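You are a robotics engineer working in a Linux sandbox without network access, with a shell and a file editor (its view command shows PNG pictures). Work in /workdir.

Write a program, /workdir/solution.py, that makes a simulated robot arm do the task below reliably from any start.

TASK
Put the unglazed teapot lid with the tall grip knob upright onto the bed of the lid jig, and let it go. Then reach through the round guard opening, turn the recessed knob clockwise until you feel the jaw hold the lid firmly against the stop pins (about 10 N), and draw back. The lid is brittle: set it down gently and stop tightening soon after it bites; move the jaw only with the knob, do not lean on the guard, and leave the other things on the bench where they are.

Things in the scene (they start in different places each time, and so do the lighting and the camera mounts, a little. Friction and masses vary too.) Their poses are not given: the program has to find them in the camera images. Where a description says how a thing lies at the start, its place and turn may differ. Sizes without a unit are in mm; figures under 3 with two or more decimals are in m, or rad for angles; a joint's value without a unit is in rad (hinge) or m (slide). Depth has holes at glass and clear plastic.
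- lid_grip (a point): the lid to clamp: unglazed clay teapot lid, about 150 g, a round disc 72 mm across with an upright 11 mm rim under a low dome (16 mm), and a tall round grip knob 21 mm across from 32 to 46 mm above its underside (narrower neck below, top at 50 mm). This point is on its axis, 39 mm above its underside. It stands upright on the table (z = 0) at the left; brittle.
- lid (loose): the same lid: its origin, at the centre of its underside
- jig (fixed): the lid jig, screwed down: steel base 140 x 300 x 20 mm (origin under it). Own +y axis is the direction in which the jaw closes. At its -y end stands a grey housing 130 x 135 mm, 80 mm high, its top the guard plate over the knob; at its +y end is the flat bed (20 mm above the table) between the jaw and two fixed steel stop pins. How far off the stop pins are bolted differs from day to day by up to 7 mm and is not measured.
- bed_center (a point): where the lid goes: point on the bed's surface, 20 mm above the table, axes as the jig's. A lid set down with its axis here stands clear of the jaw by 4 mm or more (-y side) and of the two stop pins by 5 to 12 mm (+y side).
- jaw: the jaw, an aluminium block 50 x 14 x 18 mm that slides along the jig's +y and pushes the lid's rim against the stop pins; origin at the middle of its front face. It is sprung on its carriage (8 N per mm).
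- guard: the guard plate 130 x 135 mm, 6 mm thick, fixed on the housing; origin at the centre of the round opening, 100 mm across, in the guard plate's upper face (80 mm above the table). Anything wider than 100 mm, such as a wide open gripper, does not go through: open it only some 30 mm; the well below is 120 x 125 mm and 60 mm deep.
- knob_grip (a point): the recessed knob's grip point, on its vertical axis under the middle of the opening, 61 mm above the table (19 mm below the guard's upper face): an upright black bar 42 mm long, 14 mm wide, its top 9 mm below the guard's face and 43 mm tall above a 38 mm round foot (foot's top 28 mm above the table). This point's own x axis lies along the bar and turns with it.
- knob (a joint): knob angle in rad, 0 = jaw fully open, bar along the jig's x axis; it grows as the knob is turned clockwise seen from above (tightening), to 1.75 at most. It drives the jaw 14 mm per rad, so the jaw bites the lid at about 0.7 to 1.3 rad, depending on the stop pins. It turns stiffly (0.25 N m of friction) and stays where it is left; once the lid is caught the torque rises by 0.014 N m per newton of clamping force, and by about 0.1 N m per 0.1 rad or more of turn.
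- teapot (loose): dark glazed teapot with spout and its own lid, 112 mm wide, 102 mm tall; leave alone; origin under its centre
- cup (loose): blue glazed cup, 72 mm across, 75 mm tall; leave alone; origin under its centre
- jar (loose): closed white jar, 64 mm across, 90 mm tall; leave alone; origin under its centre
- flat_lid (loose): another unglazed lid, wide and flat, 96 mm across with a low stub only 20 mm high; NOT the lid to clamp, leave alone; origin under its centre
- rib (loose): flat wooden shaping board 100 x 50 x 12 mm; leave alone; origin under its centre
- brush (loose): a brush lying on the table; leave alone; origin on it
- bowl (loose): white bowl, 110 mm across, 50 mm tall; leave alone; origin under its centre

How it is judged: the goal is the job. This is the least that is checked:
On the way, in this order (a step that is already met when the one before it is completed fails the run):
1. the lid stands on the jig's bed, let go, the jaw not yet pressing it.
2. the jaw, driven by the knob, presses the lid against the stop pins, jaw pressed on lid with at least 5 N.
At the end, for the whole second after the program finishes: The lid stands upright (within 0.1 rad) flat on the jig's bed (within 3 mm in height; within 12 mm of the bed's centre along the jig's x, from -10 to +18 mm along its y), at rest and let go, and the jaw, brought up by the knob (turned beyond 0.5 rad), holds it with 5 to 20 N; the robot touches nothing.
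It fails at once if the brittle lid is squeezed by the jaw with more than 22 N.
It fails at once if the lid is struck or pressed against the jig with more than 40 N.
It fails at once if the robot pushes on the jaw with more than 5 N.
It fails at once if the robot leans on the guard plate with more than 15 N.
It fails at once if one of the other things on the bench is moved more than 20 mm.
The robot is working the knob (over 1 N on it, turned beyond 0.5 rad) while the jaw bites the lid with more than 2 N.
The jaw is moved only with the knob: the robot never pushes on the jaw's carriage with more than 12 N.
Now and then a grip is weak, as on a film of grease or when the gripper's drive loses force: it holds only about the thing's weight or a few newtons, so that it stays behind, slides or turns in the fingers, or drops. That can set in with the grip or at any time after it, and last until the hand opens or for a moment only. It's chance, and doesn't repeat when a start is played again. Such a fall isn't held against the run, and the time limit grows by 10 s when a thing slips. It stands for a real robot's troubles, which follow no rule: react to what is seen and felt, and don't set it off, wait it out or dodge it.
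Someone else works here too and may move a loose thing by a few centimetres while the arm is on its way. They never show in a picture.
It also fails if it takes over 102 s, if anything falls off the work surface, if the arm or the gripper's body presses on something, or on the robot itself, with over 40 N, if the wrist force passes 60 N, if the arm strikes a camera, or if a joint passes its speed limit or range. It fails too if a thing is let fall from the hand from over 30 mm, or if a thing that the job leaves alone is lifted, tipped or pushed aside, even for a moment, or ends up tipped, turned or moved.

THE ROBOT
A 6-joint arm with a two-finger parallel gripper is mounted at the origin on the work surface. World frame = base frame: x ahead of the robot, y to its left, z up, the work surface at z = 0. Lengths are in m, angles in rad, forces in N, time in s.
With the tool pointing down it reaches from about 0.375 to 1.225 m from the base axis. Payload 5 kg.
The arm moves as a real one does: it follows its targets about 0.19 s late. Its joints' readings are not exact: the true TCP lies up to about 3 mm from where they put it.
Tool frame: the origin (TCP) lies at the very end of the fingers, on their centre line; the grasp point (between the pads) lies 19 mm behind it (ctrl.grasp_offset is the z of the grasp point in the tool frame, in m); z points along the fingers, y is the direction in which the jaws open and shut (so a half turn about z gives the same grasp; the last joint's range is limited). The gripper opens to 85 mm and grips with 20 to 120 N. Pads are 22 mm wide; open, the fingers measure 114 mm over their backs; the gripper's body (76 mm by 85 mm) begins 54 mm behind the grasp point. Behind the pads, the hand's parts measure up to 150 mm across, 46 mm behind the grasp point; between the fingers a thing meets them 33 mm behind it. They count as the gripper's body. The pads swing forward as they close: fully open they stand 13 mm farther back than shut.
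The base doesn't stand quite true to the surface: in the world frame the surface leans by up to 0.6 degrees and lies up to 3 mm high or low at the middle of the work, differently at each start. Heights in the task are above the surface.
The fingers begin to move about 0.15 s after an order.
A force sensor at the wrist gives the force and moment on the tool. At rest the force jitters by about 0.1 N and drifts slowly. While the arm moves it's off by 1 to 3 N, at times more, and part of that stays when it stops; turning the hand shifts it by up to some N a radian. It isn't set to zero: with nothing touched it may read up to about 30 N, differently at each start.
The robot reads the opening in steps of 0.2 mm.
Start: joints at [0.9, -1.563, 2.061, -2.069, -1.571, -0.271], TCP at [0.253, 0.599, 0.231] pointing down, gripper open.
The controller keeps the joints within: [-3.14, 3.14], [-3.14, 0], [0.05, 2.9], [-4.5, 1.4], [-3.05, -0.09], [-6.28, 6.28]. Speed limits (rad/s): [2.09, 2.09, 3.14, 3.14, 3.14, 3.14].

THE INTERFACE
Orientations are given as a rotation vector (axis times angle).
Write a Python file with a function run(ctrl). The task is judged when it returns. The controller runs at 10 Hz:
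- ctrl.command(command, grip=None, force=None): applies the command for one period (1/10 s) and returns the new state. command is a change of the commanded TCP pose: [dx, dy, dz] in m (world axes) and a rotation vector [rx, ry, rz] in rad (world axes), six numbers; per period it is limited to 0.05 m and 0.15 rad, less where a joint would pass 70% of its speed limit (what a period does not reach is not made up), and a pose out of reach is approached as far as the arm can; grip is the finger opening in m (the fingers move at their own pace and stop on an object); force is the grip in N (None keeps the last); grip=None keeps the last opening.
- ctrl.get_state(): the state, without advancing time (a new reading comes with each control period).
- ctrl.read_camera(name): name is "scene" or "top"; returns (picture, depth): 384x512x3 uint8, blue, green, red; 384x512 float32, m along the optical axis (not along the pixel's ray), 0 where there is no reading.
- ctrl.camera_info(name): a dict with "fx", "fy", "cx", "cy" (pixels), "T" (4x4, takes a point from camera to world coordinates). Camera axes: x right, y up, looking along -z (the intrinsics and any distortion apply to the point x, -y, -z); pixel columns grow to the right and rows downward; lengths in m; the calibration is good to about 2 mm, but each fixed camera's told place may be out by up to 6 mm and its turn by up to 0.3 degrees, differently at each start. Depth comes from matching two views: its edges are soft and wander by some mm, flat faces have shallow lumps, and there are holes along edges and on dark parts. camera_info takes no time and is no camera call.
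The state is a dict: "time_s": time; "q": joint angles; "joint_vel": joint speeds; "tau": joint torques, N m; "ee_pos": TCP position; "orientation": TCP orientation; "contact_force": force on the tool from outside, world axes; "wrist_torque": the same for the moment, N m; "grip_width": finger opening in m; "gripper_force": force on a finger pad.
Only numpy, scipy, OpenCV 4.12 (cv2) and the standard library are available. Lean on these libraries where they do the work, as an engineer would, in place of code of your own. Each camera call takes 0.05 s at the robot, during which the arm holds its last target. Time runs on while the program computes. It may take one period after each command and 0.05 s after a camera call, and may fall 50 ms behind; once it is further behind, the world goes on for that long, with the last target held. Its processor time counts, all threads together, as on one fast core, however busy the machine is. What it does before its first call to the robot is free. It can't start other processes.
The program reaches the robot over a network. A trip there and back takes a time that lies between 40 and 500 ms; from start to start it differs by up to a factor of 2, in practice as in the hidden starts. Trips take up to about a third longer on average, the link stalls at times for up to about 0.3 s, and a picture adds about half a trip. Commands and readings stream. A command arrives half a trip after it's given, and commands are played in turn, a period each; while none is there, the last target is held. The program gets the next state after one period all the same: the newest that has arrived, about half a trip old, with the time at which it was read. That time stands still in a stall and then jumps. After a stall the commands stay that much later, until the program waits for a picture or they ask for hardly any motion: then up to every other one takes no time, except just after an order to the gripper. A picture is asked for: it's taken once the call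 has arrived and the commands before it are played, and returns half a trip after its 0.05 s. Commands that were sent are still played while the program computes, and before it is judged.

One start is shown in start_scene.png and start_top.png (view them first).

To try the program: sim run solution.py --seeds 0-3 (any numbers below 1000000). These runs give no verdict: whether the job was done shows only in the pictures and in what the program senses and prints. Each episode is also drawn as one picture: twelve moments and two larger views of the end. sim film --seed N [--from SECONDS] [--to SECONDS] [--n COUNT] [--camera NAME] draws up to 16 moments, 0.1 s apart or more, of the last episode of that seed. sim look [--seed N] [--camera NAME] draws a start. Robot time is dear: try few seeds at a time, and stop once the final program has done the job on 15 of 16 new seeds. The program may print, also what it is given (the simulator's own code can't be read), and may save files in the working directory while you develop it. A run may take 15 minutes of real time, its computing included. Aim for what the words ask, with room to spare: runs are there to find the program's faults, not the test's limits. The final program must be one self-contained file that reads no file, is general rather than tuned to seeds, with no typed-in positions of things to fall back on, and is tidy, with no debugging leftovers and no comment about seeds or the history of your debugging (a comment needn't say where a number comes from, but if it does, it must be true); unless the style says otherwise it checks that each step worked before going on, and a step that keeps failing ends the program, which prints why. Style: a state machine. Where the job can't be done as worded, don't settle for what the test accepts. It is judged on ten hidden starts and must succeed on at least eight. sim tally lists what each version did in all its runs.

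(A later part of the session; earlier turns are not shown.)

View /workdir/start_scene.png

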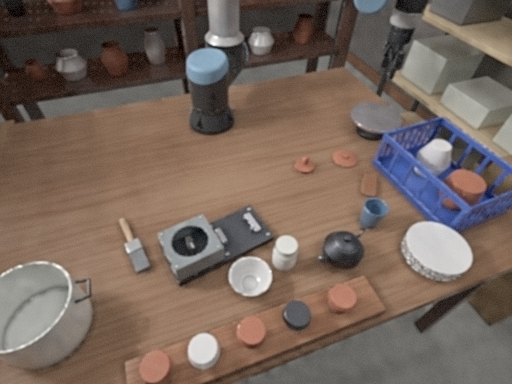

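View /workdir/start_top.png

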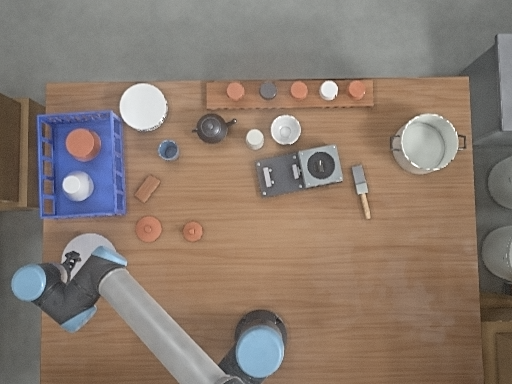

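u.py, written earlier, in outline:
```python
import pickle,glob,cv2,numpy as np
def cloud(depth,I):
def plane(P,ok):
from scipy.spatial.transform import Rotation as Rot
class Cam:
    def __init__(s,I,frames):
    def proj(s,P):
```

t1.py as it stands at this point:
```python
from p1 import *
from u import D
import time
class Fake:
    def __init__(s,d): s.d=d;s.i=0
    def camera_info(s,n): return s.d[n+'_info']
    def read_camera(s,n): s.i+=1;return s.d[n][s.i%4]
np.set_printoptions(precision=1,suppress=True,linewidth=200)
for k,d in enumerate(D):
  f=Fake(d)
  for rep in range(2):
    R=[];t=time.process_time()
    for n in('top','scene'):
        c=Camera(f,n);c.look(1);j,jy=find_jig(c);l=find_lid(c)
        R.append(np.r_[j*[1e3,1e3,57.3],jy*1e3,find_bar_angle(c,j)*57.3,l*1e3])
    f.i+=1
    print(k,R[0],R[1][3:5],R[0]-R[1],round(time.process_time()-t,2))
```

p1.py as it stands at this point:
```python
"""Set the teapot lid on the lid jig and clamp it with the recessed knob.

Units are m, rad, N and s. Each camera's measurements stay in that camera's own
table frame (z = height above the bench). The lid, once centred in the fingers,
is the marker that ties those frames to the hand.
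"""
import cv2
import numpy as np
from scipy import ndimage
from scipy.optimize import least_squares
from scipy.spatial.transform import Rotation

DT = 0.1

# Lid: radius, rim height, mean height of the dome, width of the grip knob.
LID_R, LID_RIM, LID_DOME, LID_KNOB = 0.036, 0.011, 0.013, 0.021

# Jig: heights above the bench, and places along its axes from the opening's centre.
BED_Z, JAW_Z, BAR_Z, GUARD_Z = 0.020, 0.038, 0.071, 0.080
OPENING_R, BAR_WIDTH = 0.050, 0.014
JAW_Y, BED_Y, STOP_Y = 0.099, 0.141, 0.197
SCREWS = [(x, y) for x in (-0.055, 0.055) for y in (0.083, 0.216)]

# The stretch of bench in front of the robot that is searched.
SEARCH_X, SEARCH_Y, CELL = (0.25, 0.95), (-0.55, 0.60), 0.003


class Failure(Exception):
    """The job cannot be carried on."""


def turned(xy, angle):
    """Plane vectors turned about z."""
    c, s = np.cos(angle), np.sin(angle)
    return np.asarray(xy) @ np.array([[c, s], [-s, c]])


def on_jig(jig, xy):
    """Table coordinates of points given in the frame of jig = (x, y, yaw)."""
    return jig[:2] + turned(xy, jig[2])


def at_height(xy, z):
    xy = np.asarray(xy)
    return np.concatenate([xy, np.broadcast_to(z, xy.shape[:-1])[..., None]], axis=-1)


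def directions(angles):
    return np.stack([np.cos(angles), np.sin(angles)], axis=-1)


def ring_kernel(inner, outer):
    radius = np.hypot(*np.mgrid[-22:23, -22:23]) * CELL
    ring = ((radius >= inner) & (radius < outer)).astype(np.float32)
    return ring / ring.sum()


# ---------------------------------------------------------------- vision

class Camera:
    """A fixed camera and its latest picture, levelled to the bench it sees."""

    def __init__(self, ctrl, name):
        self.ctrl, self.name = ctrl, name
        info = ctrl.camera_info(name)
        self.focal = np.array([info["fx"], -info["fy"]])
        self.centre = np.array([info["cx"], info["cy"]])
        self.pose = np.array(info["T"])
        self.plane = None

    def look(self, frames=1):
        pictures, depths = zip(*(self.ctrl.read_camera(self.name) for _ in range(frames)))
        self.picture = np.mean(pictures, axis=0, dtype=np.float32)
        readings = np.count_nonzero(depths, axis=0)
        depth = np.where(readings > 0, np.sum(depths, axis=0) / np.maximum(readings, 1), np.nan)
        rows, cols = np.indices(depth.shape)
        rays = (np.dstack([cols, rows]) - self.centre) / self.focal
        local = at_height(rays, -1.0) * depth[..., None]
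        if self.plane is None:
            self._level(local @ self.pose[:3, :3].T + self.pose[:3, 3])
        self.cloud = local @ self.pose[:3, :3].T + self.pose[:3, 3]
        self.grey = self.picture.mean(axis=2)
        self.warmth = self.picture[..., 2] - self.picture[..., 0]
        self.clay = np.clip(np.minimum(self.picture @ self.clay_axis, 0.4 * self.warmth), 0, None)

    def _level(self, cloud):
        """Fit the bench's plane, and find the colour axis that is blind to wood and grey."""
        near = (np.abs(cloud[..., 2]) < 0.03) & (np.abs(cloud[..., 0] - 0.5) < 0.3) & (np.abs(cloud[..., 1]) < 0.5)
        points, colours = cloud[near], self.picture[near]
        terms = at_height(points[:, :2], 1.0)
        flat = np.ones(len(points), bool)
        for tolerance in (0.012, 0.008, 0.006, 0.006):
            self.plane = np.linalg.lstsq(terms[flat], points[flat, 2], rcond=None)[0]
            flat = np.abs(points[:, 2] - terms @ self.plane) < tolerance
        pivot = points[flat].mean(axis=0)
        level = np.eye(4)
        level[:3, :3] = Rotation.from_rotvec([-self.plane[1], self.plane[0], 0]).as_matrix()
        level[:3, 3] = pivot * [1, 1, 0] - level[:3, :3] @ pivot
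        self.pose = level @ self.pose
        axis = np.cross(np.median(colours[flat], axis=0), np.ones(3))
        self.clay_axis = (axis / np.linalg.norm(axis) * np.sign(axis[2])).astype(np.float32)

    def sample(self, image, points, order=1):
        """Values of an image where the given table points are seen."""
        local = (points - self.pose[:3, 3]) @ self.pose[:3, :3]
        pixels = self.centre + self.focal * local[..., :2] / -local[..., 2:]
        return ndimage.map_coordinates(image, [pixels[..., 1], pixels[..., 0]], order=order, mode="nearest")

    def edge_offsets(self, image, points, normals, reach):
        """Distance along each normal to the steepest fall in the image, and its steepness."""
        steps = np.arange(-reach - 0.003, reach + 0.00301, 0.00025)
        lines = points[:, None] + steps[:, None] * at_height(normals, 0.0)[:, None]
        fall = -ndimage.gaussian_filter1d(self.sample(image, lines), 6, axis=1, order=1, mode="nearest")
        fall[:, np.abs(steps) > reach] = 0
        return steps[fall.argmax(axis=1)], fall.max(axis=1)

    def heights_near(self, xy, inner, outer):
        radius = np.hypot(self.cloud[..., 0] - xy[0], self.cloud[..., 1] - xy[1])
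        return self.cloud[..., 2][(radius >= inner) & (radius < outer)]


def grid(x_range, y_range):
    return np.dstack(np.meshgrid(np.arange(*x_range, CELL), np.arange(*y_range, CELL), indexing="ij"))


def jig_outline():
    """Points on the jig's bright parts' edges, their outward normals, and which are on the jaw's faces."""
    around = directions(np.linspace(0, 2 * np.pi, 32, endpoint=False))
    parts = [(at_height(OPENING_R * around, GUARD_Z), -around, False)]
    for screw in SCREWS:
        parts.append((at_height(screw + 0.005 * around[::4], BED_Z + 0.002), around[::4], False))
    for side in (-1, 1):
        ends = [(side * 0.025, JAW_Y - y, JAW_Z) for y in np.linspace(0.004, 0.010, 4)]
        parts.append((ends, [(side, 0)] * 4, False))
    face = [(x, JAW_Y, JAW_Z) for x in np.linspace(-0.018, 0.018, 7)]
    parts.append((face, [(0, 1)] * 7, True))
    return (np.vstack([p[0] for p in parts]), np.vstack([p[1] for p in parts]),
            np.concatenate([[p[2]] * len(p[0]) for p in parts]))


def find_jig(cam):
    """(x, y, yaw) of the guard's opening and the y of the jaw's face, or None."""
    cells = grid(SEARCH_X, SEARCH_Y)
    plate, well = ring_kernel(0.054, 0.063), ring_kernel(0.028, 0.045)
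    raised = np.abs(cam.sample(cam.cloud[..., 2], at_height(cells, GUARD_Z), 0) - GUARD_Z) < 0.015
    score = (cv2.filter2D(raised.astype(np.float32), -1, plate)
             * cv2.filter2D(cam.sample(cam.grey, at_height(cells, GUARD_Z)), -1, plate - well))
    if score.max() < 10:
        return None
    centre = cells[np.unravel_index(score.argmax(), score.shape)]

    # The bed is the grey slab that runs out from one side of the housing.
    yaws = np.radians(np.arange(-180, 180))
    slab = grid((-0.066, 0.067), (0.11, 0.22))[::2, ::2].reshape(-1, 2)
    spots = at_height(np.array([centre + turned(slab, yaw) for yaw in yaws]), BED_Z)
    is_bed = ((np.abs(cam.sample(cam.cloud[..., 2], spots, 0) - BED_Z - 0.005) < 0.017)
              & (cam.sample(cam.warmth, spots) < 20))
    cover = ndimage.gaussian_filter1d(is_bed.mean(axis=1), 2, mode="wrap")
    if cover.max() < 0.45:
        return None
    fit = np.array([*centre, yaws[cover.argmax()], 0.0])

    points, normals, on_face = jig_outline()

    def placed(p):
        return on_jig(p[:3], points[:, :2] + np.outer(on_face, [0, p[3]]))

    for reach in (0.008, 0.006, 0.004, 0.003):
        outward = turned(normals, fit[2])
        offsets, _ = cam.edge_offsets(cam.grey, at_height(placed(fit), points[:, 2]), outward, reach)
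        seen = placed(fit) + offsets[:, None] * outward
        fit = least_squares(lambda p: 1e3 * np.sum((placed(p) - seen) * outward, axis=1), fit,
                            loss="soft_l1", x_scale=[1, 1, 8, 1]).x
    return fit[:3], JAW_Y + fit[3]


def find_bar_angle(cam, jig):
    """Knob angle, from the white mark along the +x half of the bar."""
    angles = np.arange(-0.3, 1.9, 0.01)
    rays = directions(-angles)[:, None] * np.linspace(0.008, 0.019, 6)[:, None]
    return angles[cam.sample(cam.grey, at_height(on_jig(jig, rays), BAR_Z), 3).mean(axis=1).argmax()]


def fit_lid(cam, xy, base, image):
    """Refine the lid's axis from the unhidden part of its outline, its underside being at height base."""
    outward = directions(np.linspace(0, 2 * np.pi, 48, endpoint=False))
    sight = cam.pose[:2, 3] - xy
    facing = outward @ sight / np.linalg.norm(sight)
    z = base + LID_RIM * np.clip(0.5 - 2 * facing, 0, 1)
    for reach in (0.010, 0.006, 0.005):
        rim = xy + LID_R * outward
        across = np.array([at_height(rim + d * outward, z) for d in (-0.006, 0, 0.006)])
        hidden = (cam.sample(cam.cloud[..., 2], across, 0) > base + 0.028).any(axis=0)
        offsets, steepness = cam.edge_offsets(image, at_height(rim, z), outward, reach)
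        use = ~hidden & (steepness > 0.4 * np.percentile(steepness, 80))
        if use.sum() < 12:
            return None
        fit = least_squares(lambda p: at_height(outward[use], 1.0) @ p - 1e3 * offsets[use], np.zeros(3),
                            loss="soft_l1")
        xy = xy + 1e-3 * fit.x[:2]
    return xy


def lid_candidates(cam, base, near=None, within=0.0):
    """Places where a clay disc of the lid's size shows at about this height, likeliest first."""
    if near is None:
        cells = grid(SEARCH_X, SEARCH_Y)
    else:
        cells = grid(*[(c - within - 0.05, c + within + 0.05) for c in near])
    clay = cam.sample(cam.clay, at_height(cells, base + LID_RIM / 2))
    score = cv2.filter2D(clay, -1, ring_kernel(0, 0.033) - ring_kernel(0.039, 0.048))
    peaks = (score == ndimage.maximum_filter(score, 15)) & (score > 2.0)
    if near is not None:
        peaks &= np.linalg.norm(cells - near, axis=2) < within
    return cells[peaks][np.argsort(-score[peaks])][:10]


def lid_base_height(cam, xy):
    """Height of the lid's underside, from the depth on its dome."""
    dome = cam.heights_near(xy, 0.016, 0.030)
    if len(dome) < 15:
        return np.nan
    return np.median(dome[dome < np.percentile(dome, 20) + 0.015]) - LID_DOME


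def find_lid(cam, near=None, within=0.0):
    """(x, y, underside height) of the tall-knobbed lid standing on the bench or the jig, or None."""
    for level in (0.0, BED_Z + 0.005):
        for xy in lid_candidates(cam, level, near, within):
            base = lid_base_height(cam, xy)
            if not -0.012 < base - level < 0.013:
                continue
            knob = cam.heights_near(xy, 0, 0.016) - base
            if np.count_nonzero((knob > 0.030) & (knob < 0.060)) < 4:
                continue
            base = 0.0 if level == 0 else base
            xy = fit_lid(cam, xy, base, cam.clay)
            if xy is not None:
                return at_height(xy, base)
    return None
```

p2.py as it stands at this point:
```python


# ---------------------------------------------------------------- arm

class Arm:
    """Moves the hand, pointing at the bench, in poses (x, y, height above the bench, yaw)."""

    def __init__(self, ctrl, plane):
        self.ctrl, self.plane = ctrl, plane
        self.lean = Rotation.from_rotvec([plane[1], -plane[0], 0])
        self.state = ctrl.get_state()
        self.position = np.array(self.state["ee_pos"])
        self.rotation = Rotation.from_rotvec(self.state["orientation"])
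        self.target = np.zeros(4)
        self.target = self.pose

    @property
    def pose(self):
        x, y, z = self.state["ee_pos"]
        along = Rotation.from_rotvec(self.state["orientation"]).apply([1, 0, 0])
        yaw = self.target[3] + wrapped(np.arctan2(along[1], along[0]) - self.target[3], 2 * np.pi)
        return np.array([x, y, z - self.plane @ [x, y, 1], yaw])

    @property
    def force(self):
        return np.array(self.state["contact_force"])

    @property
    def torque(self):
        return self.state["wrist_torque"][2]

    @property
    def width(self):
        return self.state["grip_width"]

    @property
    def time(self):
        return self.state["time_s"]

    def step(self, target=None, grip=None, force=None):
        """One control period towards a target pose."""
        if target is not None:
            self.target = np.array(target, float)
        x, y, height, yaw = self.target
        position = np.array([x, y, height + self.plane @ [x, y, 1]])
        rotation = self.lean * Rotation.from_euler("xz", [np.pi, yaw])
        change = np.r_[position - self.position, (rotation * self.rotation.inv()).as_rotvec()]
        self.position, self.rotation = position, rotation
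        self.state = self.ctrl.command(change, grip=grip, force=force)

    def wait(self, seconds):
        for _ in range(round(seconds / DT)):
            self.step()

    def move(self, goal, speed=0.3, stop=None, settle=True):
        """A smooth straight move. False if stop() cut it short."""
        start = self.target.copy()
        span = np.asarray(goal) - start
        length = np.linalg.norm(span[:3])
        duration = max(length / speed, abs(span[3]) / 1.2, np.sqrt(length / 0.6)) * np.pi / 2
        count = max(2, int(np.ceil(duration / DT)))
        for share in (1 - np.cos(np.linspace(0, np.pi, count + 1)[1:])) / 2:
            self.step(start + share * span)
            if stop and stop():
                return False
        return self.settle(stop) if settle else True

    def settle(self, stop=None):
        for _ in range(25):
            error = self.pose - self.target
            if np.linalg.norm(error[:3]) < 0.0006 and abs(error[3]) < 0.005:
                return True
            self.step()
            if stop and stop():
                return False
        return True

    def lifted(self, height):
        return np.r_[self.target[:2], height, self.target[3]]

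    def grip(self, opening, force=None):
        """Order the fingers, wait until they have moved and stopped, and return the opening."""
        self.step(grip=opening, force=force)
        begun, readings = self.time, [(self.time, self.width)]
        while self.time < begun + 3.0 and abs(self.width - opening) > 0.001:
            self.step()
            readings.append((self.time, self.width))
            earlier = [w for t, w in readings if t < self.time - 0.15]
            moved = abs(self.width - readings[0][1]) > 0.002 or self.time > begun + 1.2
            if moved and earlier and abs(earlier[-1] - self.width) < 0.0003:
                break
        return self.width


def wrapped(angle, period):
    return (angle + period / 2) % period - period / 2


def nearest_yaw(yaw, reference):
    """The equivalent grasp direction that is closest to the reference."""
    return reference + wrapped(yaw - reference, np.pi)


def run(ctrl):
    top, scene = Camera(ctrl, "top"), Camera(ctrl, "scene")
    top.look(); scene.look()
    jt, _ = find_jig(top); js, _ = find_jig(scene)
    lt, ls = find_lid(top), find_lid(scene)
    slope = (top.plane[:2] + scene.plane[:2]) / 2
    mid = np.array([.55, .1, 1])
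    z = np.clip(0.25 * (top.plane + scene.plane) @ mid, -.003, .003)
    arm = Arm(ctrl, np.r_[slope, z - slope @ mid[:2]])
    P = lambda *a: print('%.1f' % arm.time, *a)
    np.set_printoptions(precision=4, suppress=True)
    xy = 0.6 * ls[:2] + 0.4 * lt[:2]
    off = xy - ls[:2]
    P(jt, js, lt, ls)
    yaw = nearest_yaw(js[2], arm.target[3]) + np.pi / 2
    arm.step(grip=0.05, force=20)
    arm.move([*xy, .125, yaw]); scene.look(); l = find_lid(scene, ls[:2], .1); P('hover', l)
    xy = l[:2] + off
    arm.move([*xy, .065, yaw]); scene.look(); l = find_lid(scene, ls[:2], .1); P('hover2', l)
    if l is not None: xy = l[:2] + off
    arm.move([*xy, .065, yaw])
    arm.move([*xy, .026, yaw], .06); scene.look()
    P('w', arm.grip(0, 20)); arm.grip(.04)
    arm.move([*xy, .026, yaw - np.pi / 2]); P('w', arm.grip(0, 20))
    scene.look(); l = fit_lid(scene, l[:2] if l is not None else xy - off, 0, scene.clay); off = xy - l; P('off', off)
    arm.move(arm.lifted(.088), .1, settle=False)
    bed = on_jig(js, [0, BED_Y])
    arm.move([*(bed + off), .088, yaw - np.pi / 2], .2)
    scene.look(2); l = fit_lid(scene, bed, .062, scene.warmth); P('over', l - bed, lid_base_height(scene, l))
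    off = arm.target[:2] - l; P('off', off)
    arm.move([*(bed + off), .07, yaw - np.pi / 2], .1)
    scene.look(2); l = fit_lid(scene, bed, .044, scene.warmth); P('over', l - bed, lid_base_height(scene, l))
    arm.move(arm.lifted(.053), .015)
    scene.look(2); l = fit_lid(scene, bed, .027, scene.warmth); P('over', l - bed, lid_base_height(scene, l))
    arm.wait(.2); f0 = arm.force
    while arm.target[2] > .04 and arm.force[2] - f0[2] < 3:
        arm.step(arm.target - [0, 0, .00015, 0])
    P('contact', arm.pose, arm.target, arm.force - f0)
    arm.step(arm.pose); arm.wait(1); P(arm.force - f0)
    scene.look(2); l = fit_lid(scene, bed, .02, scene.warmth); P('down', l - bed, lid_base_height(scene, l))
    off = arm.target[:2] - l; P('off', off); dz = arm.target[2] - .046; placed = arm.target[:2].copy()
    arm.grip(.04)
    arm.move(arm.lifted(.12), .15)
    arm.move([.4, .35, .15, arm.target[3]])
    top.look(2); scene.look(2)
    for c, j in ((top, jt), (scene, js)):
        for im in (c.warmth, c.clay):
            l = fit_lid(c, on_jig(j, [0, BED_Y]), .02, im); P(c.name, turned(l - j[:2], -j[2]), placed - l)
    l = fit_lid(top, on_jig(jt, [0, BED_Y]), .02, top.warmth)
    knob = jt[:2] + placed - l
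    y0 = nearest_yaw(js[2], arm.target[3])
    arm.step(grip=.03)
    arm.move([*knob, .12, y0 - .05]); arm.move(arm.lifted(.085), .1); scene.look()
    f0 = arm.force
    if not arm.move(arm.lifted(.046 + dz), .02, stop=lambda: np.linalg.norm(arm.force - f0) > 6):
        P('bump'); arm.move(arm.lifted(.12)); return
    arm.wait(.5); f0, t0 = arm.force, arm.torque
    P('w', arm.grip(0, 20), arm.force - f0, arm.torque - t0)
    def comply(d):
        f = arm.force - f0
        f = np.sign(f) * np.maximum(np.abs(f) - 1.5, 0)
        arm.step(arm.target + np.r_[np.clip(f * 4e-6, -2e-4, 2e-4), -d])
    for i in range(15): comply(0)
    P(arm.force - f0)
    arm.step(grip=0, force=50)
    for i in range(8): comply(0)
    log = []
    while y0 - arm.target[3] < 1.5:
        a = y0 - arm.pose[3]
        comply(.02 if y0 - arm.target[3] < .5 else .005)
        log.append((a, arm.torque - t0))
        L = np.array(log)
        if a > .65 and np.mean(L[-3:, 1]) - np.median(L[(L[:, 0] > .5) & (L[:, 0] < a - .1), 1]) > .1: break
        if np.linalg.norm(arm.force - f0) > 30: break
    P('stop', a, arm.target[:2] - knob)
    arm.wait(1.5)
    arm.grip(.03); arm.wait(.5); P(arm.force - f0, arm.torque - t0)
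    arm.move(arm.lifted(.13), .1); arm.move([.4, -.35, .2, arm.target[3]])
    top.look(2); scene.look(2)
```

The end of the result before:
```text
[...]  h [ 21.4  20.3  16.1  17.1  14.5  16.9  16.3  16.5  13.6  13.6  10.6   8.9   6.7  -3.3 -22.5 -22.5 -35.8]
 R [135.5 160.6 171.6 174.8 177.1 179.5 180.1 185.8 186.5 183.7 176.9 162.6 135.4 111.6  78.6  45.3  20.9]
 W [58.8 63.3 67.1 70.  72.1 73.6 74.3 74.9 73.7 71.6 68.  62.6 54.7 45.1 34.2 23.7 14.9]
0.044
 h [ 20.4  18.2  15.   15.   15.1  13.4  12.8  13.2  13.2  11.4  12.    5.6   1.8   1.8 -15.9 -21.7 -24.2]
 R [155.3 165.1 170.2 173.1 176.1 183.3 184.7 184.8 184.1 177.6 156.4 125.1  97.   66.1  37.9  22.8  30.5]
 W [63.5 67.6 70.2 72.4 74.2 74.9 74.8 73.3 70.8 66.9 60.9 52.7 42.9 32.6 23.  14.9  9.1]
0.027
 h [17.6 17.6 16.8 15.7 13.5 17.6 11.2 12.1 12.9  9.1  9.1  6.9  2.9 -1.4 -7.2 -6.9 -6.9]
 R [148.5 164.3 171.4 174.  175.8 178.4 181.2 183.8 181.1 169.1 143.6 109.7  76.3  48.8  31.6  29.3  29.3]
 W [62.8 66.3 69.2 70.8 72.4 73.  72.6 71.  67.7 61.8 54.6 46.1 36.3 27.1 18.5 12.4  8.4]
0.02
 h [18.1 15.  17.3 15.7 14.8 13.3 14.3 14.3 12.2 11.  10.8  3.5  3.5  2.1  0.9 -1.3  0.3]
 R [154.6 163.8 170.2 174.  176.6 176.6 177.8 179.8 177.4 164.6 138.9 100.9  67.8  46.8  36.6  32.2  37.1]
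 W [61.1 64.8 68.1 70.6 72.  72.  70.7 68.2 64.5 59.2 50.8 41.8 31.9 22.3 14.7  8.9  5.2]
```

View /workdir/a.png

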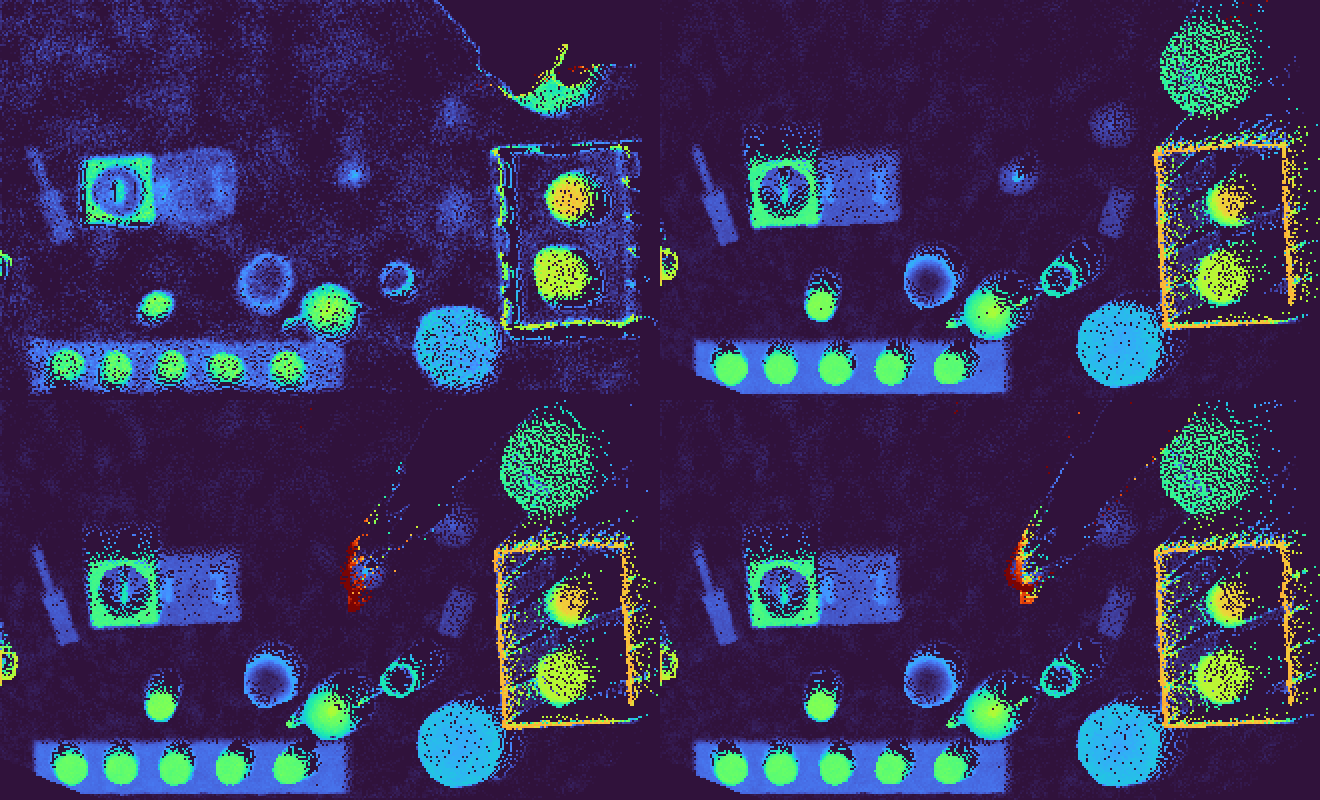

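```bash
cd /workdir; python3 - <<'E'
s=open('p1.py').read()
s=s.replace('''JAW_Y, BED_Y, STOP_Y = 0.099, 0.141, 0.197''','''JAW_Y, BED_Y = 0.099, 0.140''')
s=s.replace("BED_Z, JAW_Z, BAR_Z, GUARD_Z = 0.020, 0.038, 0.071, 0.080","BED_Z, JAW_Z, GUARD_Z = 0.020, 0.038, 0.080")
s=s.replace("0.036, 0.011, 0.013, 0.021","0.036, 0.011, 0.014, 0.021")
s=s.replace('''SEARCH_X, SEARCH_Y, CELL = (0.25, 0.95), (-0.55, 0.60), 0.003
''','''SEARCH_X, SEARCH_Y, CELL = (0.25, 0.95), (-0.55, 0.60), 0.003

# Heights of the fingertips above the bench: travelling, above the loose things, in the knob's well.
TRAVEL_Z, HOVER_Z, KNOB_Z = 0.200, 0.125, 0.046
# Heights of the fingertips above the lid's underside: holding its knob, and just over it.
HOLD_Z, OVER_Z = 0.026, 0.065

# Finger openings and grip forces.
OPEN_FOR_LID, OPEN_AT_LID, OPEN_FOR_KNOB = 0.050, 0.038, 0.030
LIGHT_GRIP, KNOB_GRIP = 20.0, 55.0

# Knob: clamping force wanted and accepted, torque per newton of it, and its rise per radian.
CLAMP, CLAMP_LOW, CLAMP_HIGH = 10.5, 8.5, 15.0
TORQUE_PER_N, CLAMP_PER_RAD = 0.014, 95.0
FREE_TURN, FULL_TURN = 0.50, 1.65
''')
# camera
s=s.replace('''        self.cloud = local @ self.pose[:3, :3].T + self.pose[:3, 3]
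''','''        self.cloud = local @ self.pose[:3, :3].T + self.pose[:3, 3]
        self.depth = np.nan_to_num(depth, nan=9.0).astype(np.float32)
''')
a=s.index("    def heights_near");b=s.index("def grid(")
s=s[:a]+'''    def obstacles(self, below):
        """Points on raised things, without those that soft edges leave trailing behind them."""
        solid = self.depth - ndimage.minimum_filter(self.depth, 5) < 0.022
        raised = ndimage.binary_opening(self.cloud[..., 2] > 0.022, np.ones((2, 2)))
        return self.cloud[solid & raised & (self.cloud[..., 2] < below)]


'''+s[b:]
s=s.replace('''"""(x, y, yaw) of the guard's opening and the y of the jaw's face, or None."""''','''"""(x, y, yaw) of the jig, with its origin at the guard's opening, or None."""''')
s=s.replace("    return fit[:3], JAW_Y + fit[3]\n","    return fit[:3]\n")
a=s.index("def find_bar_angle");b=s.index("def fit_lid");s=s[:a]+s[b:]
a=s.index("def fit_lid");b=s.index("def lid_candidates")
s=s[:a]+'''def fit_lid(cam, xy, base):
    """Refine the lid's axis from the unhidden part of its outline, its underside being at height base."""
    outward = directions(np.linspace(0, 2 * np.pi, 48, endpoint=False))
    sight = cam.pose[:2, 3] - xy
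    facing = outward @ sight / np.linalg.norm(sight)
    z = base + LID_RIM * np.clip(0.6 - facing, 0.2, 1)
    for reach in (0.010, 0.006, 0.005):
        rim = xy + LID_R * outward
        across = np.array([at_height(rim + d * outward, z) for d in (-0.006, 0, 0.006)])
        hidden = (cam.sample(cam.cloud[..., 2], across, 0) > base + 0.028).any(axis=0)
        offsets, steepness = cam.edge_offsets(cam.clay, at_height(rim, z), outward, reach)
        use = ~hidden & (steepness > 0.4 * np.percentile(steepness, 80))
        if use.sum() < 12:
            return None
        # Unknowns, in mm: the shift, and a change of radius that is held near zero.
        terms = np.vstack([at_height(outward[use], 1.0), [0, 0, 3.0]])
        wanted = np.r_[1e3 * offsets[use], 0]
        xy = xy + 1e-3 * least_squares(lambda p: terms @ p - wanted, np.zeros(3), loss="soft_l1").x[:2]
    return xy


'''+s[b:]
a=s.index("def lid_base_height")
s=s[:a]+'''def lid_base_height(cam, xy, base):
    """Height of the lid's underside, from the depth on the near half of the dome expected at (xy, base)."""
    sight = cam.pose[:2, 3] - xy
    rays = directions(np.arctan2(sight[1], sight[0]) + np.linspace(-1.1, 1.1, 11))
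    spots = xy + rays[:, None] * np.linspace(0.018, 0.027, 4)[:, None]
    heights = cam.sample(cam.cloud[..., 2], at_height(spots, base + LID_DOME), 0)
    heights = heights[np.isfinite(heights)]
    return np.median(heights) - LID_DOME if len(heights) > 10 else np.nan


def lid_knob(cam, xy, base):
    """Centre of the tall knob on a lid at (xy, base), or None if there is no such knob."""
    points = cam.cloud[(cam.clay > 2) & (np.linalg.norm(cam.cloud[..., :2] - xy, axis=2) < 0.025)]
    knob = points[(points[:, 2] > base + 0.029) & (points[:, 2] < base + 0.062)]
    return knob[:, :2].mean(axis=0) if len(knob) >= 4 else None


def find_lid(cam, levels, near=None, within=0.0):
    """(x, y, level) of the tall-knobbed lid, standing at about one of the given heights, or None."""
    for level in levels:
        for xy in lid_candidates(cam, level, near, within):
            if abs(lid_base_height(cam, xy, level) - level) < 0.014 and lid_knob(cam, xy, level) is not None:
                xy = fit_lid(cam, xy, level)
                if xy is not None:
                    return at_height(xy, level)
    return None


def hand_clearance(obstacles, xy, tip_z, yaw):
    """Least gap between the obstacle points and the half-open hand, which comes down from above."""
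    local = np.abs(turned(obstacles[:, :2] - xy, -yaw))
    rise = obstacles[:, 2] + 0.008 - tip_z
    half_thick = np.interp(rise, [0.035, 0.045, 0.068, 0.073], [0.014, 0.020, 0.020, 0.040])
    half_wide = np.interp(rise, [0.030, 0.058, 0.085], [0.041, 0.059, 0.069])
    gaps = np.maximum(local[:, 0] - half_thick, local[:, 1] - half_wide)
    return gaps[rise > 0].min(initial=1.0)


def plan_squeezes(obstacles, xy, tip_z, yaw_now, yaw_wanted):
    """Two hand yaws, as near a right angle apart as the neighbours allow, or None.

    The hand is clear at both and between them; the second lies near yaw_wanted.
    """
    obstacles = obstacles[np.linalg.norm(obstacles[:, :2] - xy, axis=1) < 0.12]
    yaws = nearest_yaw(yaw_wanted, yaw_now) + np.radians(10) * np.arange(-18, 19)
    clear = np.array([hand_clearance(obstacles, xy, tip_z, yaw) > 0.010 for yaw in yaws])
    for span in range(9, -1, -1):
        arcs = [(yaws[i], yaws[i + span]) for i in range(len(yaws) - span) if clear[i:i + span + 1].all()]
        pairs = arcs + [arc[::-1] for arc in arcs]
        if pairs:
            return min(pairs, key=lambda p: abs(p[0] - yaw_now) + 3 * abs(wrapped(p[1] - yaw_wanted, np.pi)))
    return None
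'''
s=s.replace('''def on_jig(jig, xy):''','''def wrapped(angle, period):
    return (angle + period / 2) % period - period / 2


def nearest_yaw(yaw, reference):
    """The equivalent grasp direction that is closest to the reference."""
    return reference + wrapped(yaw - reference, np.pi)


def on_jig(jig, xy):''')
open('p1.py','w').write(s)

s=open('p2.py').read()
s=s[:s.index("def wrapped")]
s=s.replace('''        return self.state["wrist_torque"][2]''','''        """Moment about the hand's axis; positive when it resists a clockwise turn."""
        return self.lean.apply([0, 0, 1]) @ self.state["wrist_torque"]''')
s=s.replace('''    def lifted(self''','''    def feeler(self, limit):
        """A test of whether the force has changed by more than limit since now."""
        before = self.force
        return lambda: np.linalg.norm(self.force - before) > limit

    def halt(self):
        """Go back to where the hand was last reported, undoing the commands under way."""
        self.step(self.pose)
        self.wait(0.5)
        self.settle()

    def lifted(self''')
s+='''# ---------------------------------------------------------------- the job

class Job:
    """The state machine. Each state is a method that returns the next state, or None when done."""

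    def __init__(self, ctrl):
        self.ctrl = ctrl
        self.top, self.scene = Camera(ctrl, "top"), Camera(ctrl, "scene")
        self.arm = None
        self.setbacks = {}
        self.jig = {}           # camera -> the jig as that camera sees it
        self.offset = {}        # camera -> what to add to its x, y to get the hand's
        self.lid = None         # x, y for the hand, and the level on which the lid stands
        self.lid_yaw = None     # hand yaw wanted for the holding grip
        self.obstacles = None   # points on other things, in the hand's x, y
        self.bed_z = None       # fingertip height at which the held lid meets the bed
        self.placed_at = None   # where the hand let go of the lid, until the top camera has seen it
        self.corrections = 0
        self.knob_xy = None
        self.knob_angle = 0.03
        self.friction = []      # knob torques before the jaw can bite

    def run(self):
        state = self.find_jig
        while state:
            state = state()

    def retry(self, state, why, limit=3):
        """Go on with state after a setback, unless that setback keeps happening."""
        self.setbacks[why] = self.setbacks.get(why, 0) + 1
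        if self.setbacks[why] > limit:
            raise Failure(why)
        print(f"Trying again: {why}.")
        return state

    def jig_yaw(self):
        return nearest_yaw(self.jig[self.top][2], self.arm.target[3])

    def lid_lost(self):
        return abs(self.arm.width - LID_KNOB) > 0.006

    def obstacles_seen(self, cam, below):
        """Raised points other than the lid, in the hand's x, y."""
        points = cam.obstacles(below) + at_height(self.offset[cam], 0.0)
        return points[np.linalg.norm(points[:, :2] - self.lid[:2], axis=1) > LID_R + 0.006]

    # ------------------------------------------------ finding things

    def find_jig(self):
        for cam in (self.top, self.scene):
            cam.look()
            self.jig[cam] = find_jig(cam)
        top, scene = self.jig[self.top], self.jig[self.scene]
        if top is None or scene is None:
            return self.retry(self.find_jig, "the jig is not seen")
        if np.linalg.norm(top[:2] - scene[:2]) > 0.03 or abs(wrapped(top[2] - scene[2], 2 * np.pi)) > 0.05:
            return self.retry(self.find_jig, "the cameras disagree about the jig")
        between = 0.4 * top[:2] + 0.6 * scene[:2]
        self.offset = {self.top: between - top[:2], self.scene: between - scene[:2]}

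        # The cameras' heights are less certain than the bench's, so they count for half.
        plane = (self.top.plane + self.scene.plane) / 2
        height = plane @ [*between, 1]
        plane[2] += np.clip(height / 2, -0.004, 0.004) - height
        self.arm = Arm(self.ctrl, plane)
        self.lookout = self.arm.target.copy()
        return self.find_lid

    def step_back(self):
        """Open, leave the cameras a free view, and look again."""
        arm = self.arm
        arm.grip(OPEN_AT_LID, LIGHT_GRIP)
        arm.move(arm.lifted(TRAVEL_Z), settle=False)
        arm.move(np.r_[self.lookout[:3], arm.target[3]], speed=0.45)
        self.top.look(2)
        self.scene.look()
        return self.find_lid

    def find_lid(self):
        jig = self.jig[self.top]
        for cam in (self.top, self.scene):
            seen = find_lid(cam, (0.0, BED_Z + 0.008))
            if seen is not None:
                break
        else:
            return self.retry(self.step_back, "no upright lid with a tall knob is seen", 2)
        local = turned(seen[:2] + self.offset[cam] - self.offset[self.top] - jig[:2], -jig[2])
        on_base = abs(local[0]) < 0.07 + LID_R and 0 < local[1] < 0.23 + LID_R
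        self.lid = at_height(seen[:2] + self.offset[cam], BED_Z if on_base else 0.0)
        self.lid_yaw = jig[2]
        self.scene_sees_lid = not on_base and find_lid(
            self.scene, (0.0,), self.lid[:2] - self.offset[self.scene], 0.025) is not None
        if on_base:
            # A lid that fell here may lean on an edge: go for its knob, and close along the lean to right it.
            base = lid_base_height(cam, seen[:2], BED_Z)
            lean = lid_knob(cam, seen[:2], seen[2]) - seen[:2]
            if cam is self.top and np.linalg.norm(lean) > 0.006:
                self.lid += np.r_[lean, np.clip(base - BED_Z, -0.008, 0.010)]
                self.lid_yaw = np.arctan2(lean[1], lean[0]) + np.pi / 2
        self.obstacles = np.vstack([self.obstacles_seen(cam, 0.15) for cam in (self.top, self.scene)])
        return self.approach_lid

    # ------------------------------------------------ picking the lid up

    def squeeze_yaws(self):
        return plan_squeezes(self.obstacles, self.lid[:2], self.lid[2] + HOLD_Z, self.arm.target[3], self.lid_yaw)

    def follow_lid(self):
        """Look at the lid again, as it may have been moved. False if it is gone."""
        self.scene.look()
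        if not self.scene_sees_lid:
            return True
        seen = find_lid(self.scene, (0.0,), self.lid[:2] - self.offset[self.scene], 0.09)
        if seen is None:
            return False
        xy = seen[:2] + self.offset[self.scene]
        self.lid[:2] = xy if np.linalg.norm(xy - self.lid[:2]) > 0.008 else (xy + self.lid[:2]) / 2
        return True

    def approach_lid(self):
        arm = self.arm
        yaw = (self.squeeze_yaws() or [arm.target[3]])[0]
        arm.step(grip=OPEN_FOR_LID, force=LIGHT_GRIP)
        arm.move([*self.lid[:2], TRAVEL_Z, yaw], speed=0.45, settle=False)
        arm.move(arm.lifted(HOVER_Z))
        if not self.follow_lid():
            return self.retry(self.step_back, "the lid is no longer where it was")
        self.obstacles = np.vstack([self.obstacles, self.obstacles_seen(self.scene, HOVER_Z - 0.02)])
        self.yaws = self.squeeze_yaws()
        if self.yaws is None:
            return self.retry(self.step_back, "there is no room for the hand beside the lid", 2)
        return self.lower_to_lid

    def lower_to_lid(self):
        arm = self.arm
        above = np.r_[self.lid[:2], HOVER_Z, self.yaws[0]]
        if np.linalg.norm(above[:2] - arm.target[:2]) > 0.005 or abs(above[3] - arm.target[3]) > 0.05:
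            arm.move(above, settle=False)
        arm.move([*self.lid[:2], self.lid[2] + OVER_Z, self.yaws[0]])
        if not self.follow_lid() or np.linalg.norm(self.lid[:2] - arm.target[:2]) > 0.010:
            return self.retry(self.step_back, "the lid is no longer where it was")
        if not arm.move([*self.lid[:2], self.lid[2] + HOLD_Z, self.yaws[0]], 0.045, stop=arm.feeler(6)):
            arm.move(arm.lifted(self.lid[2] + OVER_Z))
            return self.retry(self.step_back, "the fingers met something on the way down to the lid")
        return self.grasp_lid

    def grasp_lid(self):
        """Squeeze the knob from two directions, which brings the lid's axis onto the hand's."""
        arm = self.arm
        arm.grip(0.0, LIGHT_GRIP)
        if not self.lid_lost() and self.yaws[1] != self.yaws[0]:
            arm.grip(OPEN_AT_LID)
            arm.move(np.r_[arm.target[:3], self.yaws[1]])
            arm.grip(0.0)
        if self.lid_lost():
            return self.retry(self.step_back, "the fingers missed the lid's knob")
        if self.lid[2] == 0:
            self.scene.look()
            seen = fit_lid(self.scene, arm.target[:2] - self.offset[self.scene], 0.0)
            print('DBG table', arm.time, seen, arm.target[:2] - seen, self.offset[self.scene], self.offset[self.top], self.yaws)
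            if seen is not None:
                self.offset[self.scene] = arm.target[:2] - seen
        return self.carry_lid

    def carry_lid(self):
        arm = self.arm
        bed = on_jig(self.jig[self.scene], [0, BED_Y]) + self.offset[self.scene]
        way = np.linspace(arm.target[:2], bed, 30)
        under = np.linalg.norm(self.obstacles[:, None, :2] - way, axis=2).min(axis=1) < LID_R + 0.012
        height = max(JAW_Z + 0.024, self.obstacles[under, 2].max(initial=0) + 0.015) + HOLD_Z
        if (arm.move(arm.lifted(height), 0.12, stop=self.lid_lost, settle=False)
                and arm.move([*bed, height, self.jig_yaw()], 0.22, stop=self.lid_lost)):
            return self.aim_lid
        return self.retry(self.step_back, "the lid slipped out of the fingers")

    # ------------------------------------------------ setting it down

    def aim_lid(self):
        """See the held lid and the jig in the same camera, and bring the lid over the bed's centre."""
        arm, cam = self.arm, self.scene
        cam.look(2)
        base = arm.target[2] - HOLD_Z
        expected = arm.target[:2] - self.offset[cam]
        seen = next(iter(lid_candidates(cam, base, expected, 0.03)), None)
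        seen = None if seen is None else fit_lid(cam, seen, base)
        if seen is None or self.lid_lost():
            return self.retry(self.step_back, "the lid slipped out of the fingers")
        sag = base - lid_base_height(cam, seen, base)
        print('DBG aim', arm.time, base, arm.target[:2] - seen, 'sag', sag)
        self.bed_z = BED_Z + HOLD_Z
        if sag > 0.005:
            # It has slid down in the fingers.
            self.bed_z += sag
            seen += (seen - cam.pose[:2, 3]) * sag / (cam.pose[2, 3] - base)
        self.offset[cam] = 0.7 * (arm.target[:2] - seen) + 0.3 * self.offset[cam]
        shift = (0.0, 0.003, -0.003, 0.0)[self.setbacks.get("the lid met the jaw or a pin", 0)]
        bed = on_jig(self.jig[cam], [0, BED_Y + shift]) + self.offset[cam]
        if arm.move([*bed, self.bed_z + JAW_Z - BED_Z + 0.006, arm.target[3]], 0.06, stop=self.lid_lost):
            return self.set_lid_down
        return self.retry(self.step_back, "the lid slipped out of the fingers")

    def set_lid_down(self):
        """Lower the lid until the bed is felt, the command never far ahead of the last reading."""
        arm = self.arm
        arm.wait(0.2)
        free = [arm.force[2]]
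        while arm.force[2] - np.median(free[-15:]) < 2.5 and arm.pose[2] > self.bed_z - 0.006:
            if self.lid_lost():
                return self.retry(self.step_back, "the lid slipped out of the fingers")
            free.append(arm.force[2])
            rate, lead = (0.008, 0.004) if arm.target[2] > self.bed_z + 0.005 else (0.002, 0.001)
            arm.step(arm.lifted(min(arm.target[2], max(arm.target[2] - rate * DT, arm.pose[2] - lead))))
        touch = arm.pose[2]
        print('DBG touch', arm.time, touch - self.bed_z, arm.force[2] - np.median(free[-15:]))
        if touch > self.bed_z + 0.009:
            arm.move(arm.lifted(JAW_Z + 0.024 + HOLD_Z), 0.06)
            return self.retry(self.aim_lid, "the lid met the jaw or a pin")
        if touch > self.bed_z - 0.006:
            self.bed_z = touch
        arm.step(arm.lifted(touch))
        self.placed_at = arm.target[:2].copy()
        return self.release_lid

    def release_lid(self):
        arm = self.arm
        if arm.grip(OPEN_AT_LID) < LID_KNOB + 0.010:
            return self.retry(self.release_lid, "the fingers do not open")
        arm.move(arm.lifted(HOVER_Z), 0.2, settle=False)
        arm.step(grip=OPEN_FOR_KNOB)
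        aside = arm.target[:2] + turned([0, -BED_Y - 0.02], self.jig[self.top][2])
        arm.move([*aside, HOVER_Z, self.jig_yaw() - self.knob_angle])
        return self.inspect_lid

    def inspect_lid(self):
        """Check the lid's place with the top camera, which this also ties to the hand."""
        cam, jig = self.top, self.jig[self.top]
        cam.look(2)
        seen = find_lid(cam, (BED_Z,), on_jig(jig, [0, BED_Y]), 0.03)
        if seen is None:
            return self.retry(self.step_back, "the lid does not stand on the bed")
        self.error = turned(seen[:2] - jig[:2], -jig[2]) - [0, BED_Y]
        print('DBG inspect', self.arm.time, self.error, lid_base_height(cam, seen[:2], BED_Z), lid_knob(cam, seen[:2], BED_Z) - seen[:2])
        if abs(self.error[0]) > 0.010 or not -0.006 < self.error[1] < 0.012:
            return self.retry(self.step_back, "the lid does not stand on the bed")
        if self.placed_at is not None:
            self.offset[cam], self.placed_at = self.placed_at - seen[:2], None
        self.lid = at_height(seen[:2] + self.offset[cam], BED_Z)
        if abs(self.error[0]) > 0.002 and self.corrections < 2:
            return self.centre_lid
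        self.knob_xy = jig[:2] + self.offset[cam]
        return self.reach_in

    def centre_lid(self):
        """Slide the lid sideways to the middle between the stop pins."""
        arm = self.arm
        self.corrections += 1
        arm.step(grip=OPEN_AT_LID)
        arm.move([*self.lid[:2], HOVER_Z, self.jig_yaw()], settle=False)
        arm.move(arm.lifted(BED_Z + OVER_Z))
        if arm.move(arm.lifted(BED_Z + HOLD_Z), 0.045, stop=arm.feeler(6)):
            arm.grip(0.0, LIGHT_GRIP)
            middle = self.lid[:2] - turned([self.error[0], 0], self.jig[self.top][2])
            arm.move([*middle, arm.target[2] + 0.0003, arm.target[3]], 0.008, stop=arm.feeler(10))
        return self.release_lid

    # ------------------------------------------------ clamping it

    def reach_in(self):
        arm = self.arm
        self.open_yaw = self.jig_yaw()
        arm.move([*self.knob_xy, HOVER_Z - 0.02, self.open_yaw - self.knob_angle], settle=False)
        arm.move(arm.lifted(GUARD_Z + 0.005))
        if abs(arm.width - OPEN_FOR_KNOB) < 0.003 and arm.move(arm.lifted(KNOB_Z), 0.03, stop=arm.feeler(5)):
            return self.grip_knob
        arm.move(arm.lifted(HOVER_Z), 0.1)
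        arm.grip(OPEN_FOR_KNOB)
        return self.retry(self.reach_in, "the fingers do not get down beside the knob", 1)

    def hand_angle(self):
        """The knob angle that the hand's last reading stands for."""
        return self.open_yaw - self.arm.pose[3]

    def ordered_angle(self):
        return self.open_yaw - self.arm.target[3]

    def follow_knob(self, angle=None, grip=None, force=None):
        """One period of turning to an angle, giving way to forces so as to stay on the knob's axis."""
        arm = self.arm
        load = arm.force - self.no_force
        give = np.clip(3e-6 * np.sign(load) * np.maximum(np.abs(load) - 1.5, 0), -1e-4, 1e-4)
        yaw = arm.target[3] if angle is None else self.open_yaw - angle
        arm.step(np.r_[arm.target[:3] + give, yaw], grip, force)
        return np.linalg.norm(load)

    def knob_held(self):
        return abs(self.arm.width - BAR_WIDTH) < 0.0025 and self.arm.state["gripper_force"] > LIGHT_GRIP

    def grip_knob(self):
        arm = self.arm
        torques = []
        for _ in range(5):
            arm.step()
            torques.append(arm.torque)
        self.no_force, self.no_torque = arm.force, np.mean(torques)
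        for opening in np.arange(0.022, 0.011, -0.0015):
            self.follow_knob(grip=opening, force=LIGHT_GRIP)
        closed = arm.time + 0.5
        while (self.follow_knob(grip=0.0) > 8 or arm.time < closed) and arm.time < closed + 3:
            pass
        firm = arm.time + 1.5
        while arm.state["gripper_force"] < 0.8 * KNOB_GRIP and arm.time < firm:
            self.follow_knob(grip=0.0, force=KNOB_GRIP)
        print('DBG knob', arm.time, arm.width, arm.target[:2] - self.knob_xy, arm.force - self.no_force)
        if not self.knob_held():
            return self.retry(self.regrip_knob, "the grip on the knob does not hold", 4)
        return self.tighten

    def regrip_knob(self):
        """Open, and line the hand up with the angle at which the knob was last held."""
        arm = self.arm
        arm.step(np.r_[arm.target[:3], self.open_yaw - self.knob_angle])
        arm.grip(OPEN_FOR_KNOB, LIGHT_GRIP)
        arm.settle()
        return self.grip_knob

    def clamp_force(self, torques):
        friction = np.median(self.friction) if len(self.friction) > 4 else 0.25
        return (np.mean(torques) - friction) / TORQUE_PER_N

    def tighten(self):
        """Turn until the torque, with what the commands under way will add, stands for the wanted force."""
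        arm = self.arm
        start, readings = self.hand_angle(), []
        while True:
            if not self.knob_held():
                return self.retry(self.regrip_knob, "the grip on the knob does not hold", 4)
            angle, ordered, torque = self.hand_angle(), self.ordered_angle(), arm.torque - self.no_torque
            self.knob_angle = angle
            if not readings or arm.time > readings[-1][0]:
                readings.append((arm.time, angle, torque))
                if start + 0.05 < angle < FREE_TURN + 0.1:
                    self.friction.append(torque)
            _, angles, torques = np.transpose(readings[-3:])
            clamp = self.clamp_force(torques)
            if clamp > 3.0 and clamp + CLAMP_PER_RAD * (ordered - angles.mean()) > CLAMP:
                return self.check_clamp
            if angle > FULL_TURN:
                raise Failure("the knob is near its end and the jaw has not met the lid")
            rate, lead = (0.25, 0.25) if ordered < FREE_TURN else (0.09, 0.06)
            if self.follow_knob(max(ordered, min(ordered + rate * DT, angle + lead))) > 35:
                return self.retry(self.regrip_knob, "the hand binds on the knob")

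    def check_clamp(self):
        """Measure the clamping force at rest, and trim it."""
        arm = self.arm
        torques, deadline = [], arm.time + 3
        while len(torques) < 5:
            self.follow_knob()
            if not self.knob_held():
                return self.retry(self.regrip_knob, "the grip on the knob does not hold", 4)
            self.knob_angle = self.hand_angle()
            if abs(self.ordered_angle() - self.knob_angle) < 0.004 or arm.time > deadline:
                torques.append(arm.torque - self.no_torque)
        self.clamp = self.clamp_force(torques)
        print('DBG clamp', arm.time, self.clamp, self.knob_angle, np.median(self.friction), arm.target[:2] - self.knob_xy)
        if self.clamp < CLAMP_LOW:
            self.follow_knob(self.ordered_angle() + 0.01)
            return self.retry(self.tighten, "the jaw does not hold the lid firmly yet", 5)
        if self.clamp > CLAMP_HIGH:
            # Back off below the wanted force, so that it is again reached turning forward.
            for angle in np.linspace(0, (self.clamp - 3) / CLAMP_PER_RAD + 0.02, 8) * -1 + self.ordered_angle():
                self.follow_knob(angle)
            arm.settle()
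            return self.retry(self.tighten, "the jaw presses the lid too hard")
        return self.withdraw

    def withdraw(self):
        arm = self.arm
        if arm.grip(OPEN_FOR_KNOB, LIGHT_GRIP) < BAR_WIDTH + 0.010:
            return self.retry(self.withdraw, "the fingers do not open")
        if not arm.move(arm.lifted(HOVER_Z + 0.02), 0.1, stop=arm.feeler(10)):
            arm.halt()
            return self.retry(self.withdraw, "the hand catches on its way out")
        return self.final_check

    def final_check(self):
        for cam in (self.top, self.scene):
            cam.look()
            seen = find_lid(cam, (BED_Z,), on_jig(self.jig[cam], [0, BED_Y]), 0.025)
            if seen is not None:
                print('DBG final', self.arm.time, cam.name, turned(seen[:2] - self.jig[cam][:2], -self.jig[cam][2]))
                print(f"Done: the lid is clamped with about {self.clamp:.0f} N, knob at {self.knob_angle:.2f} rad.")
                return None
        return self.retry(self.final_check, "the clamped lid is not seen on the bed", 1)


def run(ctrl):
    try:
        Job(ctrl).run()
    except Failure as why:
        print(f"Stopped: {why}.")
'''
open('p2.py','w').write(s)
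E
cat p1.py p2.py > full.py
sed -i 's/^    w = W()/    w = W(); np.set_printoptions(precision=4, suppress=True)/' harness.py
cat > t1.py <<'E'
from full import *
from u import D
import time
class Fake:
    def __init__(s,d): s.d=d;s.i=0
    def camera_info(s,n): return s.d[n+'_info']
    def read_camera(s,n): s.i+=1;return s.d[n][s.i%4]
    def get_state(s): return dict(ee_pos=np.array([.253,.599,.231]),orientation=np.array([-2.618,-1.736,0]))
np.set_printoptions(precision=1,suppress=True,linewidth=200)
for k,d in enumerate(D):
  f=Fake(d)
  for rep in range(2):
    t=time.process_time();J=Job(f);J.find_jig();r=J.find_lid();y=J.squeeze_yaws();t=time.process_time()-t
    ls=find_lid(J.scene,(0,))
    print(k,r.__name__,J.lid*1e3,(ls[:2]+J.offset[J.scene]-J.lid[:2])*1e3,J.scene_sees_lid,np.degrees(y),round(min(hand_clearance(J.obstacles,J.lid[:2],.026,a) for a in np.arange(0,3.2,.2))*1e3),len(J.obstacles),round(t,2),[round(lid_base_height(c,J.lid[:2]-J.offset[c],0)*1e3) for c in(J.top,J.scene)],(lid_knob(J.top,J.lid[:2]-J.offset[J.top],0)+J.offset[J.top]-J.lid[:2])*1e3)
    f.i+=1
E
OMP_NUM_THREADS=1 python3 t1.py
```

```text
0 approach_lid [632.  331.7   0. ] [-0.2  0.5] True [ 44. -46.] 3 35937 1.82 [1, -1] [2.  3.8]
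0 approach_lid [632.3 332.1   0. ] [ 0.  -0.7] True [ 44. -36.] 3 35882 1.1 [-2, -1] [-0.3  1.5]
1 approach_lid [503.9 211.3   0. ] [-2.4  0.4] True [ 92.8 182.8] 95 36263 0.85 [-1, 0] [ 1.3 -0. ]
1 approach_lid [504.5 211.8   0. ] [-1.8 -2. ] True [ 92.8 182.8] 95 36328 0.79 [-3, 1] [-0.  -1.8]
2 approach_lid [632.8 225.3   0. ] [-2.   1.1] True [ 75.2 165.2] 9 35172 0.52 [3, 0] [-6.  -1.1]
2 approach_lid [632.7 224.9   0. ] [-0.9  1.7] True [ 55.2 -34.8] 3 35262 0.52 [-6, -1] [-5.   3.8]
3 approach_lid [523.8 256.3   0. ] [-0.3 -1.6] True [ 76.2 166.2] 61 36804 0.51 [1, 1] [-5.7 -1.3]
3 approach_lid [523.5 256.6   0. ] [ 0.2 -1.7] True [ 76.2 166.2] 60 36949 0.54 [-1, 0] [-4.6 -2.4]
4 approach_lid [420.  295.5   0. ] [-3.1  1.2] True [105.6 195.6] 57 35593 0.5 [-2, 0] [-3.4  2. ]
4 approach_lid [419.7 295.2   0. ] [-2.6  1. ] True [105.7 195.7] 94 35518 0.52 [-3, 0] [-3.8  3.4]
5 approach_lid [558.1 330.6   0. ] [-6.7  1.7] True [ 82.5 172.5] 59 36042 0.79 [2, -1] [-2.1 -3.4]
5 approach_lid [558.1 330.6   0. ] [-7.5  0.1] True [ 82.5 172.5] 61 35777 0.84 [6, -1] [-2.3  0. ]
6 approach_lid [533.9 335.2   0. ] [3.3 1.5] True [ 80.6 170.6] 49 37481 0.85 [0, 0] [-0.3 -0.5]
6 approach_lid [535.3 336.6   0. ] [1.4 1. ] True [ 80.6 170.6] 47 37372 0.72 [4, 2] [-2.8 -0.7]
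7 approach_lid [589.2 203.9   0. ] [-1.7 -3.4] True [ 85.7 175.7] 23 35699 0.71 [6, 1] [-2.  -3.6]
7 approach_lid [589.  203.6   0. ] [ 0.1 -2.3] True [ 85.7 175.7] 24 35815 0.53 [5, 1] [-0.6 -2. ]
```

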